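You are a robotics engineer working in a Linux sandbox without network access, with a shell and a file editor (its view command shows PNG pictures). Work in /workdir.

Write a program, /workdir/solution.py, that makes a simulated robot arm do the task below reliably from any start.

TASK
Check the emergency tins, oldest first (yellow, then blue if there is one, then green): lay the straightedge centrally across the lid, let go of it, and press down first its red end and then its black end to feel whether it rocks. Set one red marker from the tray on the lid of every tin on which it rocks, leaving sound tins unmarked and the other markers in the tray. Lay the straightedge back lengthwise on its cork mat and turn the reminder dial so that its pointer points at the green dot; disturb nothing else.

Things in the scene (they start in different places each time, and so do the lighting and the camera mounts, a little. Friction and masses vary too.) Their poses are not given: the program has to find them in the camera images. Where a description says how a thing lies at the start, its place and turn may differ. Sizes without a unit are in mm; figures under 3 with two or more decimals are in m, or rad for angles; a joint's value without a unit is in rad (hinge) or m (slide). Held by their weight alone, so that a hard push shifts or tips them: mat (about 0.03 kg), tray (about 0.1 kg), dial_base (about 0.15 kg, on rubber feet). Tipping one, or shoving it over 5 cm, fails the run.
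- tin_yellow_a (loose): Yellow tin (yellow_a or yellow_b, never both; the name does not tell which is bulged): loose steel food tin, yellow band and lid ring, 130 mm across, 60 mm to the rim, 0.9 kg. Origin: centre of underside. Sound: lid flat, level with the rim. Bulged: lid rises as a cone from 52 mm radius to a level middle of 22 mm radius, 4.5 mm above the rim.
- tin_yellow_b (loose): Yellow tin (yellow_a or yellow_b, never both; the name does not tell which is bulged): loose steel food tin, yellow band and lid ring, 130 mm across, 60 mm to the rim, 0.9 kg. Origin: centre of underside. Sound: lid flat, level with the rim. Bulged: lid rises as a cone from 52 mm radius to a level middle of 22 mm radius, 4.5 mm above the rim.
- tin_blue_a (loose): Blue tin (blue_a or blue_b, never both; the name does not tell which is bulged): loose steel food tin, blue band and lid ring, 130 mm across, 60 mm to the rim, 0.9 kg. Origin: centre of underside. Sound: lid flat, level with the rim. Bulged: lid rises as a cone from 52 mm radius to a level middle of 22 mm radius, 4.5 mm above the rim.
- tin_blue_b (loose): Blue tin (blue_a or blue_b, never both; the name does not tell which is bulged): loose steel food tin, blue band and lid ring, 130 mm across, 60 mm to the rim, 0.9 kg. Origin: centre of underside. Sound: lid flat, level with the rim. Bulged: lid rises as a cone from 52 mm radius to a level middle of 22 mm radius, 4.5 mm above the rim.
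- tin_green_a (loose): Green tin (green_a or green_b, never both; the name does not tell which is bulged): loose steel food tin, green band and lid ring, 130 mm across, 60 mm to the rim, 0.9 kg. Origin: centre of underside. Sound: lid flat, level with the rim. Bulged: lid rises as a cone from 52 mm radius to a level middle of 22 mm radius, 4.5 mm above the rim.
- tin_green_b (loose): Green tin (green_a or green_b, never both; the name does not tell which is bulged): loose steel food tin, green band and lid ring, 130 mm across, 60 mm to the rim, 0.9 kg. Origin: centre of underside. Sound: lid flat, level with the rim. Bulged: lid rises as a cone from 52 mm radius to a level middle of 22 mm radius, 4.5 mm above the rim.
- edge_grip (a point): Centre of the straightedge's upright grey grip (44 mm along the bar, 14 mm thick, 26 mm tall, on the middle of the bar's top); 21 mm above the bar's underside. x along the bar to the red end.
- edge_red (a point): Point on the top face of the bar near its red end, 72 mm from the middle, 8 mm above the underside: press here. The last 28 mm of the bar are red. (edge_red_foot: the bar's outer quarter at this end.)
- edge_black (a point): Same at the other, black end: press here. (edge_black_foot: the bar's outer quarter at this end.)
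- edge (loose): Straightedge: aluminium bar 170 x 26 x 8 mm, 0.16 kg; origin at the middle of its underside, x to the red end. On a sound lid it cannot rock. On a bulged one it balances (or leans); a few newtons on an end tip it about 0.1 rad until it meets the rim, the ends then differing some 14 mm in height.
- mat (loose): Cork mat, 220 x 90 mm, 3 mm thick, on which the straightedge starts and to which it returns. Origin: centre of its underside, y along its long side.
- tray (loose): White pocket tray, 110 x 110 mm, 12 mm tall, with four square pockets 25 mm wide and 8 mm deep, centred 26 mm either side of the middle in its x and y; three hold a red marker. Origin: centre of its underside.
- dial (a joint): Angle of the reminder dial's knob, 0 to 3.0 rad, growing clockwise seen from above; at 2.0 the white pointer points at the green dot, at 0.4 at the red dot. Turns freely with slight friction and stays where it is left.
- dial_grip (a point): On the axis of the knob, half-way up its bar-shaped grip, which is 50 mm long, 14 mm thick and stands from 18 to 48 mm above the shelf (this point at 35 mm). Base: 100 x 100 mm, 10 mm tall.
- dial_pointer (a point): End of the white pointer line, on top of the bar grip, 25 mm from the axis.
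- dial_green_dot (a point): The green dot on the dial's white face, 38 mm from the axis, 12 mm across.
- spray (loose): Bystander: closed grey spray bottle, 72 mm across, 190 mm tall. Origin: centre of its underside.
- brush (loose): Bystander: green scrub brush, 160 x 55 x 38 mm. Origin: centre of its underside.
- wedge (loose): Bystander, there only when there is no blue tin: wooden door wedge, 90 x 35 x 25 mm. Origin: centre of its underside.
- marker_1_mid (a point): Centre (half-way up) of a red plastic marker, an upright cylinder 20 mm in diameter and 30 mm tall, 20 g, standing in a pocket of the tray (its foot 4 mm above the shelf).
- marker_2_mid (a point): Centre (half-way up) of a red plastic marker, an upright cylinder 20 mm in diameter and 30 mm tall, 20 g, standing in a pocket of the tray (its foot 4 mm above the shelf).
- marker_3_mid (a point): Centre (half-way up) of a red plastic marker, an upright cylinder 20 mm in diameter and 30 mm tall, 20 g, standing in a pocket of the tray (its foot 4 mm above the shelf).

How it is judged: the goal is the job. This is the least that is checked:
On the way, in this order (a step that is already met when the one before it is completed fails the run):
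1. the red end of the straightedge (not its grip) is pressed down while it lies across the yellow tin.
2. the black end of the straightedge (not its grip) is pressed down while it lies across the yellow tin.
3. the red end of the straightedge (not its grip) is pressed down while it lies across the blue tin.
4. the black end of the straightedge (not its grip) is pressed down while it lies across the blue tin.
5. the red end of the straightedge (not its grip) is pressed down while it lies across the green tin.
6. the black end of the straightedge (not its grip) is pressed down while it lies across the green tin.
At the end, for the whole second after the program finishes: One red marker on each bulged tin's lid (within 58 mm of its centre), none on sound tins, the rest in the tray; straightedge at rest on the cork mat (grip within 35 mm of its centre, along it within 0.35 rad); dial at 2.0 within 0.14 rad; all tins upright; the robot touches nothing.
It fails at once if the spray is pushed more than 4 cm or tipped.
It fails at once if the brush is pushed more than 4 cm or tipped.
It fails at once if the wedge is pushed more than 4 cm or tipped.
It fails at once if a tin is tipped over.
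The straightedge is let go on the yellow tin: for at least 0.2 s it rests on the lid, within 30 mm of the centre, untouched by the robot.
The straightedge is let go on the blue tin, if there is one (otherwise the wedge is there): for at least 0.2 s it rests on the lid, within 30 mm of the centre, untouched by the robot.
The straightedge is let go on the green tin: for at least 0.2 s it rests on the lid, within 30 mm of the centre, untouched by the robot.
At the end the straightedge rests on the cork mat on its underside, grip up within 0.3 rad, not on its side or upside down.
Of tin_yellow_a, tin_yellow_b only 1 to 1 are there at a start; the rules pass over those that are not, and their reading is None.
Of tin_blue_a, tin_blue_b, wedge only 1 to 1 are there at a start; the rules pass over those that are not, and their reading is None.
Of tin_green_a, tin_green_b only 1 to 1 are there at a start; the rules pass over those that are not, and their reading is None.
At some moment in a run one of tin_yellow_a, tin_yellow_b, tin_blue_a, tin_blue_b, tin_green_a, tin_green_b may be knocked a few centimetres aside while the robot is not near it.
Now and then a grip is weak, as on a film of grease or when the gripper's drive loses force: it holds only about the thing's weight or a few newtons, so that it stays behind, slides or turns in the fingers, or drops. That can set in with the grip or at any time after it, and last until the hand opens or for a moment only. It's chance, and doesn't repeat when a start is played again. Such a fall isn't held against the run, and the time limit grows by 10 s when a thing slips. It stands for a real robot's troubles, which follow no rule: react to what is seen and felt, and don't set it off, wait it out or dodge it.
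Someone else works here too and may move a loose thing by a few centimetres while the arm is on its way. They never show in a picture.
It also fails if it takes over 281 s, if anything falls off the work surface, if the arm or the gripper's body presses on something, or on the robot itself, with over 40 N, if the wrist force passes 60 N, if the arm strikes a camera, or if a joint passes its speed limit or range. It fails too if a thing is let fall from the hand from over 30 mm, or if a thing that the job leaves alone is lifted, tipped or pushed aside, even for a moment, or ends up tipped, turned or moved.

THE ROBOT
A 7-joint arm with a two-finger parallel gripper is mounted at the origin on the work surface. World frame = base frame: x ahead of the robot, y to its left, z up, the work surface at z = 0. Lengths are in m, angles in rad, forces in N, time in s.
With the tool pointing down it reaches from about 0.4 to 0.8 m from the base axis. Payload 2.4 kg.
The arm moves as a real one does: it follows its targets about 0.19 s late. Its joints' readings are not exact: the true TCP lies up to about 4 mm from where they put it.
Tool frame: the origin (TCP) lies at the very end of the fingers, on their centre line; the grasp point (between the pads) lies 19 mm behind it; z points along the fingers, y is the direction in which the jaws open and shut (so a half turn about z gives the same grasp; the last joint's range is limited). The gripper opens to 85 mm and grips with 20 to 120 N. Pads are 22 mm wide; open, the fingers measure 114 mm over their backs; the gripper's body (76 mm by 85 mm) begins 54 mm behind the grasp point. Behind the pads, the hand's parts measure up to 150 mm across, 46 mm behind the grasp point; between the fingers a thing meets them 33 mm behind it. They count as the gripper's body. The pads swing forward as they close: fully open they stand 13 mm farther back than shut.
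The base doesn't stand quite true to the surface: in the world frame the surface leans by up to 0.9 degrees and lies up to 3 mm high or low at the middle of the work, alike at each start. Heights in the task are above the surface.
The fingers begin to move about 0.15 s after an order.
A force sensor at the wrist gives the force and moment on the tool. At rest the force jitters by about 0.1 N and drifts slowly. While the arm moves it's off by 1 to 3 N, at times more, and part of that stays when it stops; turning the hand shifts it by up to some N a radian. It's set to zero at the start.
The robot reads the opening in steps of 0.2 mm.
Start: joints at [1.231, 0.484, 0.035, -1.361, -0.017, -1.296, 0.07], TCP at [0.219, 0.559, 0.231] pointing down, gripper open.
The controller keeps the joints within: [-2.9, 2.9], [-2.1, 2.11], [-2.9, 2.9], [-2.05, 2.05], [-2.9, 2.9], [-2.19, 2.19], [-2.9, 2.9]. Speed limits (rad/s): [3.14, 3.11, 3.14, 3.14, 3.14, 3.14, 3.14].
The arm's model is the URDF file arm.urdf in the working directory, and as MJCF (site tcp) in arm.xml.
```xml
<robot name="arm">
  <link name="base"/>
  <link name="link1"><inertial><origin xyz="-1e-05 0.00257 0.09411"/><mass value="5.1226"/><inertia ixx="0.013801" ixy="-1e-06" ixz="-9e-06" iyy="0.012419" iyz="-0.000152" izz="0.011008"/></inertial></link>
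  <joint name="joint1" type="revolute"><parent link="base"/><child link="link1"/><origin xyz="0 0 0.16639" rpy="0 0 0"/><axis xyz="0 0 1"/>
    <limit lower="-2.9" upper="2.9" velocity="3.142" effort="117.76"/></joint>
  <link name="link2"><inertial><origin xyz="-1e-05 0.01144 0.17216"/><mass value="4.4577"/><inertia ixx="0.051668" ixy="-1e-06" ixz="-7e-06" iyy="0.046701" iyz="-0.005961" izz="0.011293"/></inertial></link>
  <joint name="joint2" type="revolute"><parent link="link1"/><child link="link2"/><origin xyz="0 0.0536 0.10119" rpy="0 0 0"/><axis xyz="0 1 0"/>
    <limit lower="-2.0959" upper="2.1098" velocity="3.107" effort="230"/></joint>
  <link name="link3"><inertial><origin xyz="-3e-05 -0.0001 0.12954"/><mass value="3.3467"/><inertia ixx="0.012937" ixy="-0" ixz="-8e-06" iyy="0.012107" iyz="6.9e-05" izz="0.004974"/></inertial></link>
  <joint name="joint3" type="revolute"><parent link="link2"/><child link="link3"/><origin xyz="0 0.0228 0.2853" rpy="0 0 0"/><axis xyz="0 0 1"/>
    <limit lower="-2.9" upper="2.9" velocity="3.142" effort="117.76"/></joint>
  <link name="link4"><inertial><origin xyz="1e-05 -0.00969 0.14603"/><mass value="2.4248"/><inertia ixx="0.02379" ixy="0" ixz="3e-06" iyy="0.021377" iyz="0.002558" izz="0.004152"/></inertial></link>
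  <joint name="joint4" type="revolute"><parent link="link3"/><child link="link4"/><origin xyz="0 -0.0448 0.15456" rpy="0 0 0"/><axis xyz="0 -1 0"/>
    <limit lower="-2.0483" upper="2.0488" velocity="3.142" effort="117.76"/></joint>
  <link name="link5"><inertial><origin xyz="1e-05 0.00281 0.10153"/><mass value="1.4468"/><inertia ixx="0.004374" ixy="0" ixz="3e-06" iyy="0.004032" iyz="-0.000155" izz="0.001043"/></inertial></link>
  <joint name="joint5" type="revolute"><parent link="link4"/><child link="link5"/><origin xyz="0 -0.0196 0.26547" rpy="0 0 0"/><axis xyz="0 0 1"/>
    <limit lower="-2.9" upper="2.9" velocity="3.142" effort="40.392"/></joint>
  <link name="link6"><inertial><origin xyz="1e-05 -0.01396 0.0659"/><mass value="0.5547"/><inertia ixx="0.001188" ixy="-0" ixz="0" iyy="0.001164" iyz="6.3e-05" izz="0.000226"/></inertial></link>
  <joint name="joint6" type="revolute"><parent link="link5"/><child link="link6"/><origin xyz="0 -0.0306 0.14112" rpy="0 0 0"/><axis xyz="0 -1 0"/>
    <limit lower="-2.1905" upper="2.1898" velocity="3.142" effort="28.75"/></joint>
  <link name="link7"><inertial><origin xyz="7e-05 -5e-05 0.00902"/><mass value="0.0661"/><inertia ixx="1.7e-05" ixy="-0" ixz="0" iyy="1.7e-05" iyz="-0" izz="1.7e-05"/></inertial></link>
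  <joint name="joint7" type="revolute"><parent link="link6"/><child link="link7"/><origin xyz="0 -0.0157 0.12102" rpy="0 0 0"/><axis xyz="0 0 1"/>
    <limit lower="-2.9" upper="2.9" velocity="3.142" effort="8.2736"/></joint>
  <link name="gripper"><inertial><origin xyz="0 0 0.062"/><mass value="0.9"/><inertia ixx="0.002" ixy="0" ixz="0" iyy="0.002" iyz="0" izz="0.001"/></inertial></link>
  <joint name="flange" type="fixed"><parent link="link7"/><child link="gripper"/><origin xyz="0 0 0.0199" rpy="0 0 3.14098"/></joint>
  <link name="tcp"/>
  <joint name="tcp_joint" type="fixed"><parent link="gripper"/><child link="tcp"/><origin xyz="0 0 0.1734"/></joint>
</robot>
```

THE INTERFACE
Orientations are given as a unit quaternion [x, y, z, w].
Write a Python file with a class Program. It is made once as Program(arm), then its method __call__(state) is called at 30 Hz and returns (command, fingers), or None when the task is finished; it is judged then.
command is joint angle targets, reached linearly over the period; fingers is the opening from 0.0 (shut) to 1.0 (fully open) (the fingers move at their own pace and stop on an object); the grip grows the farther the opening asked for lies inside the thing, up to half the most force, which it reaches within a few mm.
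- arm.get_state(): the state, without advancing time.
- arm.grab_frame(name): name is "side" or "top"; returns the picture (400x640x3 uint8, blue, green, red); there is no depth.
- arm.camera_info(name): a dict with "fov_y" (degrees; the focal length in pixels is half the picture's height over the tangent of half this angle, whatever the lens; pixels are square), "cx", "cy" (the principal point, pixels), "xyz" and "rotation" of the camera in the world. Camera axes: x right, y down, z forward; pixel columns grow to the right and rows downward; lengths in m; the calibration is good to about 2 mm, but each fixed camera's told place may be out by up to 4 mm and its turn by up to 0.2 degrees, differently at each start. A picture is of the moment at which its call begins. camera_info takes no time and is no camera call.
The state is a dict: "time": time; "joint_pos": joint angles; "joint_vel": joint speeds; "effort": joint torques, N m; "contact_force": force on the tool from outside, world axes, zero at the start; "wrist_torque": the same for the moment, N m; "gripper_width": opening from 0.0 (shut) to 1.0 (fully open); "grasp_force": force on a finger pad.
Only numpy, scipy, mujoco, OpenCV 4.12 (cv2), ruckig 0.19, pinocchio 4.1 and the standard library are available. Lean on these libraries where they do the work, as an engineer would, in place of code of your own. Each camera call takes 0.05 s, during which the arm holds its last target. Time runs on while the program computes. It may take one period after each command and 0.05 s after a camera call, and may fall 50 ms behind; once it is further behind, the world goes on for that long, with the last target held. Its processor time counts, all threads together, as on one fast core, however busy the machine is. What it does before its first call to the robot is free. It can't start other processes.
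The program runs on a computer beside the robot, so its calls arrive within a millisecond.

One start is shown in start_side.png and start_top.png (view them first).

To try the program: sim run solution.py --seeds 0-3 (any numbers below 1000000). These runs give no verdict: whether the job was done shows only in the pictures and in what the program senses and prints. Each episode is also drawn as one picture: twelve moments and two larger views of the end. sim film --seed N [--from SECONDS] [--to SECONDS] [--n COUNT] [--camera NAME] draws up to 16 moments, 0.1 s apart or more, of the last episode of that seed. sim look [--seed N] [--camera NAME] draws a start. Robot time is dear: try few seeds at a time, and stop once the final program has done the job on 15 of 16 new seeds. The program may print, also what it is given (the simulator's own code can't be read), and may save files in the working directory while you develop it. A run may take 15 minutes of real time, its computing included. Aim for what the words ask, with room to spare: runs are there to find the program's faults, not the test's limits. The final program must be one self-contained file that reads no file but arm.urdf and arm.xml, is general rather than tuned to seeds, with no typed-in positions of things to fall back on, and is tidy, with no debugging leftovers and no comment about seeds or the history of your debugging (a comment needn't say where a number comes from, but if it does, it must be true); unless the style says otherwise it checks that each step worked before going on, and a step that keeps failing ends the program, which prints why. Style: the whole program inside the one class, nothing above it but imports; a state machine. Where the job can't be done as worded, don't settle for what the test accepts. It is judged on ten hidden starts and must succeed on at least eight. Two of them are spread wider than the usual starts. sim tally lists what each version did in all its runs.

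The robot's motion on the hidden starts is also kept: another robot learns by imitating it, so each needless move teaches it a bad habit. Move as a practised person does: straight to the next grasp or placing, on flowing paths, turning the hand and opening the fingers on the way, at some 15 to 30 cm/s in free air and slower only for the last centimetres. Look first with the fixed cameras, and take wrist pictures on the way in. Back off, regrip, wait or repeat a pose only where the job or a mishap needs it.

View /workdir/start_side.png

View /workdir/start_top.png

```bash
cd /workdir; ls -la; cat arm.xml; sim --help; sim run --help; sim look --help; nproc
```

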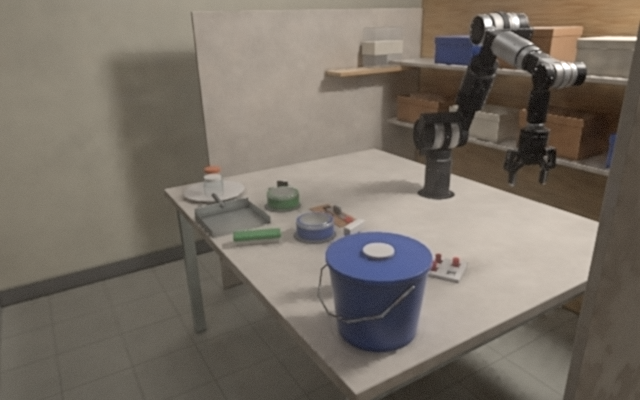

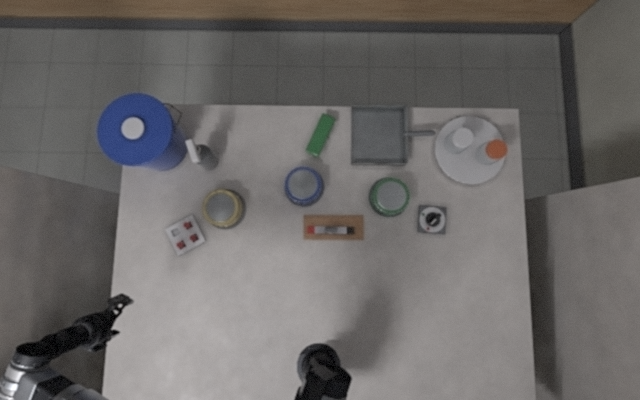

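```text
total 628
drwxr-xr-x  3 agent agent   4096 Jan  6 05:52 .
drwxr-xr-x 23 root  root    4096 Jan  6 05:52 ..
-rw-r--r--  1 agent agent   3470 Jan  1  1970 arm.urdf
-rw-r--r--  1 agent agent   2407 Jan  1  1970 arm.xml
drwxr-xr-x  2 agent agent   4096 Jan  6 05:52 pics
-rw-r--r--  1 agent agent 310360 Jan  1  1970 start_side.png
-rw-r--r--  1 agent agent 309960 Jan  1  1970 start_top.png
<mujoco model="arm">
  <compiler angle="radian" eulerseq="XYZ"/>
  <worldbody>
    <body name="link1" pos="0 0 0.16639" euler="0 0 0">
      <joint name="joint1" axis="0 0 1" range="-2.9 2.9" armature="2.84"/>
      <inertial pos="-1e-05 0.00257 0.09411" mass="5.1226" fullinertia="0.013801 0.012419 0.011008 -1e-06 -9e-06 -0.000152"/>
      <body name="link2" pos="0 0.0536 0.10119" euler="0 0 0">
        <joint name="joint2" axis="0 1 0" range="-2.0959 2.1098" armature="7.35"/>
        <inertial pos="-1e-05 0.01144 0.17216" mass="4.4577" fullinertia="0.051668 0.046701 0.011293 -1e-06 -7e-06 -0.005961"/>
        <body name="link3" pos="0 0.0228 0.2853" euler="0 0 0">
          <joint name="joint3" axis="0 0 1" range="-2.9 2.9" armature="2.54"/>
          <inertial pos="-3e-05 -0.0001 0.12954" mass="3.3467" fullinertia="0.012937 0.012107 0.004974 -0 -8e-06 6.9e-05"/>
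          <body name="link4" pos="0 -0.0448 0.15456" euler="0 0 0">
            <joint name="joint4" axis="0 -1 0" range="-2.0483 2.0488" armature="2.45"/>
            <inertial pos="1e-05 -0.00969 0.14603" mass="2.4248" fullinertia="0.02379 0.021377 0.004152 0 3e-06 0.002558"/>
            <body name="link5" pos="0 -0.0196 0.26547" euler="0 0 0">
              <joint name="joint5" axis="0 0 1" range="-2.9 2.9" armature="0.261"/>
              <inertial pos="1e-05 0.00281 0.10153" mass="1.4468" fullinertia="0.004374 0.004032 0.001043 0 3e-06 -0.000155"/>
              <body name="link6" pos="0 -0.0306 0.14112" euler="0 0 0">
                <joint name="joint6" axis="0 -1 0" range="-2.1905 2.1898" armature="0.159"/>
                <inertial pos="1e-05 -0.01396 0.0659" mass="0.5547" fullinertia="0.001188 0.001164 0.000226 -0 0 6.3e-05"/>
                <body name="link7" pos="0 -0.0157 0.12102" euler="0 0 0">
                  <joint name="joint7" axis="0 0 1" range="-2.9 2.9" armature="0.0186"/>
                  <inertial pos="7e-05 -5e-05 0.00902" mass="0.0661" fullinertia="1.7e-05 1.7e-05 1.7e-05 -0 0 -0"/>
                  <body name="gripper" pos="0 0 0.0199" euler="0 0 3.14098">
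                    <inertial pos="0 0 0.062" mass="0.9" diaginertia="0.002 0.002 0.001"/>
                    <site name="tcp" pos="0 0 0.1734"/>
                  </body>
                </body>
              </body>
            </body>
          </body>
        </body>
      </body>
    </body>
  </worldbody>
</mujoco>usage: sim [-h] {run,look,film,tally} ...

positional arguments:
  {run,look,film,tally}

options:
  -h, --help            show this help message and exit
usage: sim run [-h] [--seeds SEEDS] [--film] program

positional arguments:
  program

options:
  -h, --help     show this help message and exit
  --seeds SEEDS
  --film
usage: sim look [-h] [--seed SEED] [--camera CAMERA]

options:
  -h, --help       show this help message and exit
  --seed SEED
  --camera CAMERA
4
```

```bash
cd /workdir; sim look --seed 1; sim look --seed 2 --camera top; ls pics; sim tally; mkdir -p data
cat > grab.py <<'E'
import numpy as np, cv2, pickle, time, os
class Program:
    def __init__(s, arm):
        s.arm=arm
    def __call__(s, st):
        a=s.arm
        d={'info':{n:a.camera_info(n) for n in('top','side')},'st':st}
        d['top']=[a.grab_frame('top') for _ in range(6)]
        d['side']=[a.grab_frame('side') for _ in range(4)]
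        print(d['info'],st, os.getcwd())
        k=len(os.listdir('/workdir/data'))
        pickle.dump(d,open('/workdir/data/g%d_%d.pkl'%(time.time()*1000,os.getpid()),'wb'))
        return None
E
time sim run grab.py --seeds 0-1; ls data pics
```

```text
picture: /workdir/pics/look_1.png
picture: /workdir/pics/look_2.png
look_1.png
look_2.png
no runs yet
seed 0: ran (1.8 s)
  peaks (forces smoothed over 0.04 s; joint_speed as a share of its limit): {'wrist_N': 0.03, 'joint_speed': 0.0}
  printed:
    {'top': {'fov_y': 62.68913630766392, 'cx': 315.0710219094045, 'cy': 200.70487730192954, 'xyz': array([0.43107366, 0.00894706, 1.19028368]), 'rotation': array([-0.70357933,  0.70736773, -0.05056455,  0.04527975])}, 'side': {'fov_y': 46.15215198806477, 'cx': 318.8864730645613, 'cy': 202.88566175184448, 'xyz': array([1.38653503, 1.35529033, 0.66959361]), 'rotation': array([ 0.20667768,  0.79870715, -0.54321163, -0.15579585])}} {'time': 0.0, 'joint_pos': array([ 1.23072021,  0.48451768,  0.03537745, -1.36186614, -0.01700767,
           -1.29651589,  0.07010585]), 'joint_vel': array([-0.00291445, -0.0011587 , -0.00235925,  0.0003552 ,  0.00103415,
            0.0041965 ,  0.00052314]), 'effort': array([-3.73223872e-01, -3.88936193e+01, -1.60465849e+00,  1.42984258e+01,
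           -6.40358978e-01,  2.69653882e-02,  2.26776904e-02]), 'contact_force': array([0., 0., 0.]), 'wrist_torque': array([-0.00164018, -0.00106093, -0.00246709]), 'grasp_force': 0.0, 'gripper_width': 0.9994379391100702} /workdir
seed 1: ran (1.8 s)
  peaks (forces smoothed over 0.04 s; joint_speed as a share of its limit): {'wrist_N': 0.03, 'joint_speed': 0.0}
  printed:
    {'top': {'fov_y': 62.68913630766392, 'cx': 315.0710219094045, 'cy': 200.70487730192954, 'xyz': array([0.41628013, 0.01887862, 1.21303846]), 'rotation': array([-0.69823489,  0.71222319, -0.0524568 ,  0.0495425 ])}, 'side': {'fov_y': 46.15215198806477, 'cx': 318.8864730645613, 'cy': 202.88566175184448, 'xyz': array([1.3861948 , 1.36989815, 0.6837028 ]), 'rotation': array([ 0.22518544,  0.79569028, -0.54354317, -0.14397677])}} {'time': 0.0, 'joint_pos': array([ 1.23072394,  0.4845211 ,  0.03537225, -1.36186985, -0.01700662,
           -1.29650604,  0.07009848]), 'joint_vel': array([-2.48229936e-03, -6.11858724e-05,  3.27902262e-03,  2.91179833e-03,
            1.40511583e-03,  1.95328983e-03,  1.36980960e-03]), 'effort': array([-3.69921271e-01, -3.88690449e+01, -1.59284464e+00,  1.43276790e+01,
           -6.18468340e-01,  3.64037116e-02,  2.22929200e-02]), 'contact_force': array([0., 0., 0.]), 'wrist_torque': array([ 0.00243455, -0.00557015,  0.00164798]), 'grasp_force': 0.0, 'gripper_width': 0.9994379391100702} /workdir
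2 run
data:
g1799215938056_1015.pkl
g1799215939415_1014.pkl

pics:
look_1.png
look_2.png

real	0m12.296s
user	0m0.063s
sys	0m0.023s
```

View /workdir/pics/look_1.png

View /workdir/pics/look_2.png

```bash
cd /workdir; time (for i in $(seq 3 26); do sim look --seed $i --camera top >/dev/null; done); ls pics; python -c "
import cv2;print(cv2.imread('pics/look_3.png').shape)"; python -c "import matplotlib"
```

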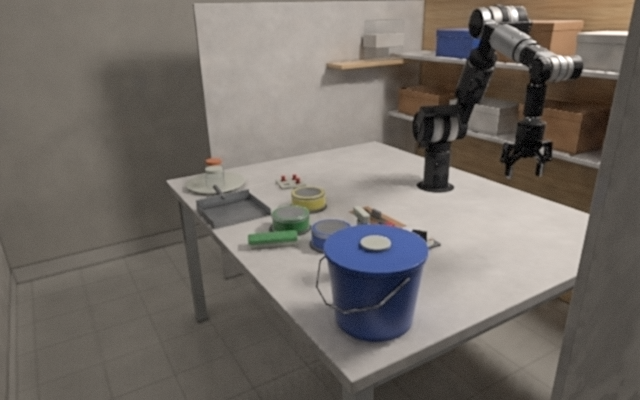

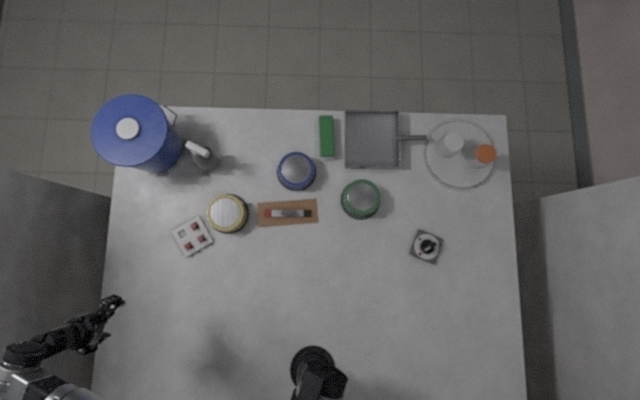

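```text
look_1.png
look_10.png
look_11.png
look_12.png
look_13.png
look_14.png
look_15.png
look_16.png
look_17.png
look_18.png
look_19.png
look_2.png
look_20.png
look_21.png
look_22.png
look_23.png
look_24.png
look_25.png
look_26.png
look_3.png
look_4.png
look_5.png
look_6.png
look_7.png
look_8.png
look_9.png
(400, 640, 3)

real	1m31.915s
user	0m1.346s
sys	0m0.454s
Traceback (most recent call last):
  File "<string>", line 1, in <module>
    import matplotlib
ModuleNotFoundError: No module named 'matplotlib'
```

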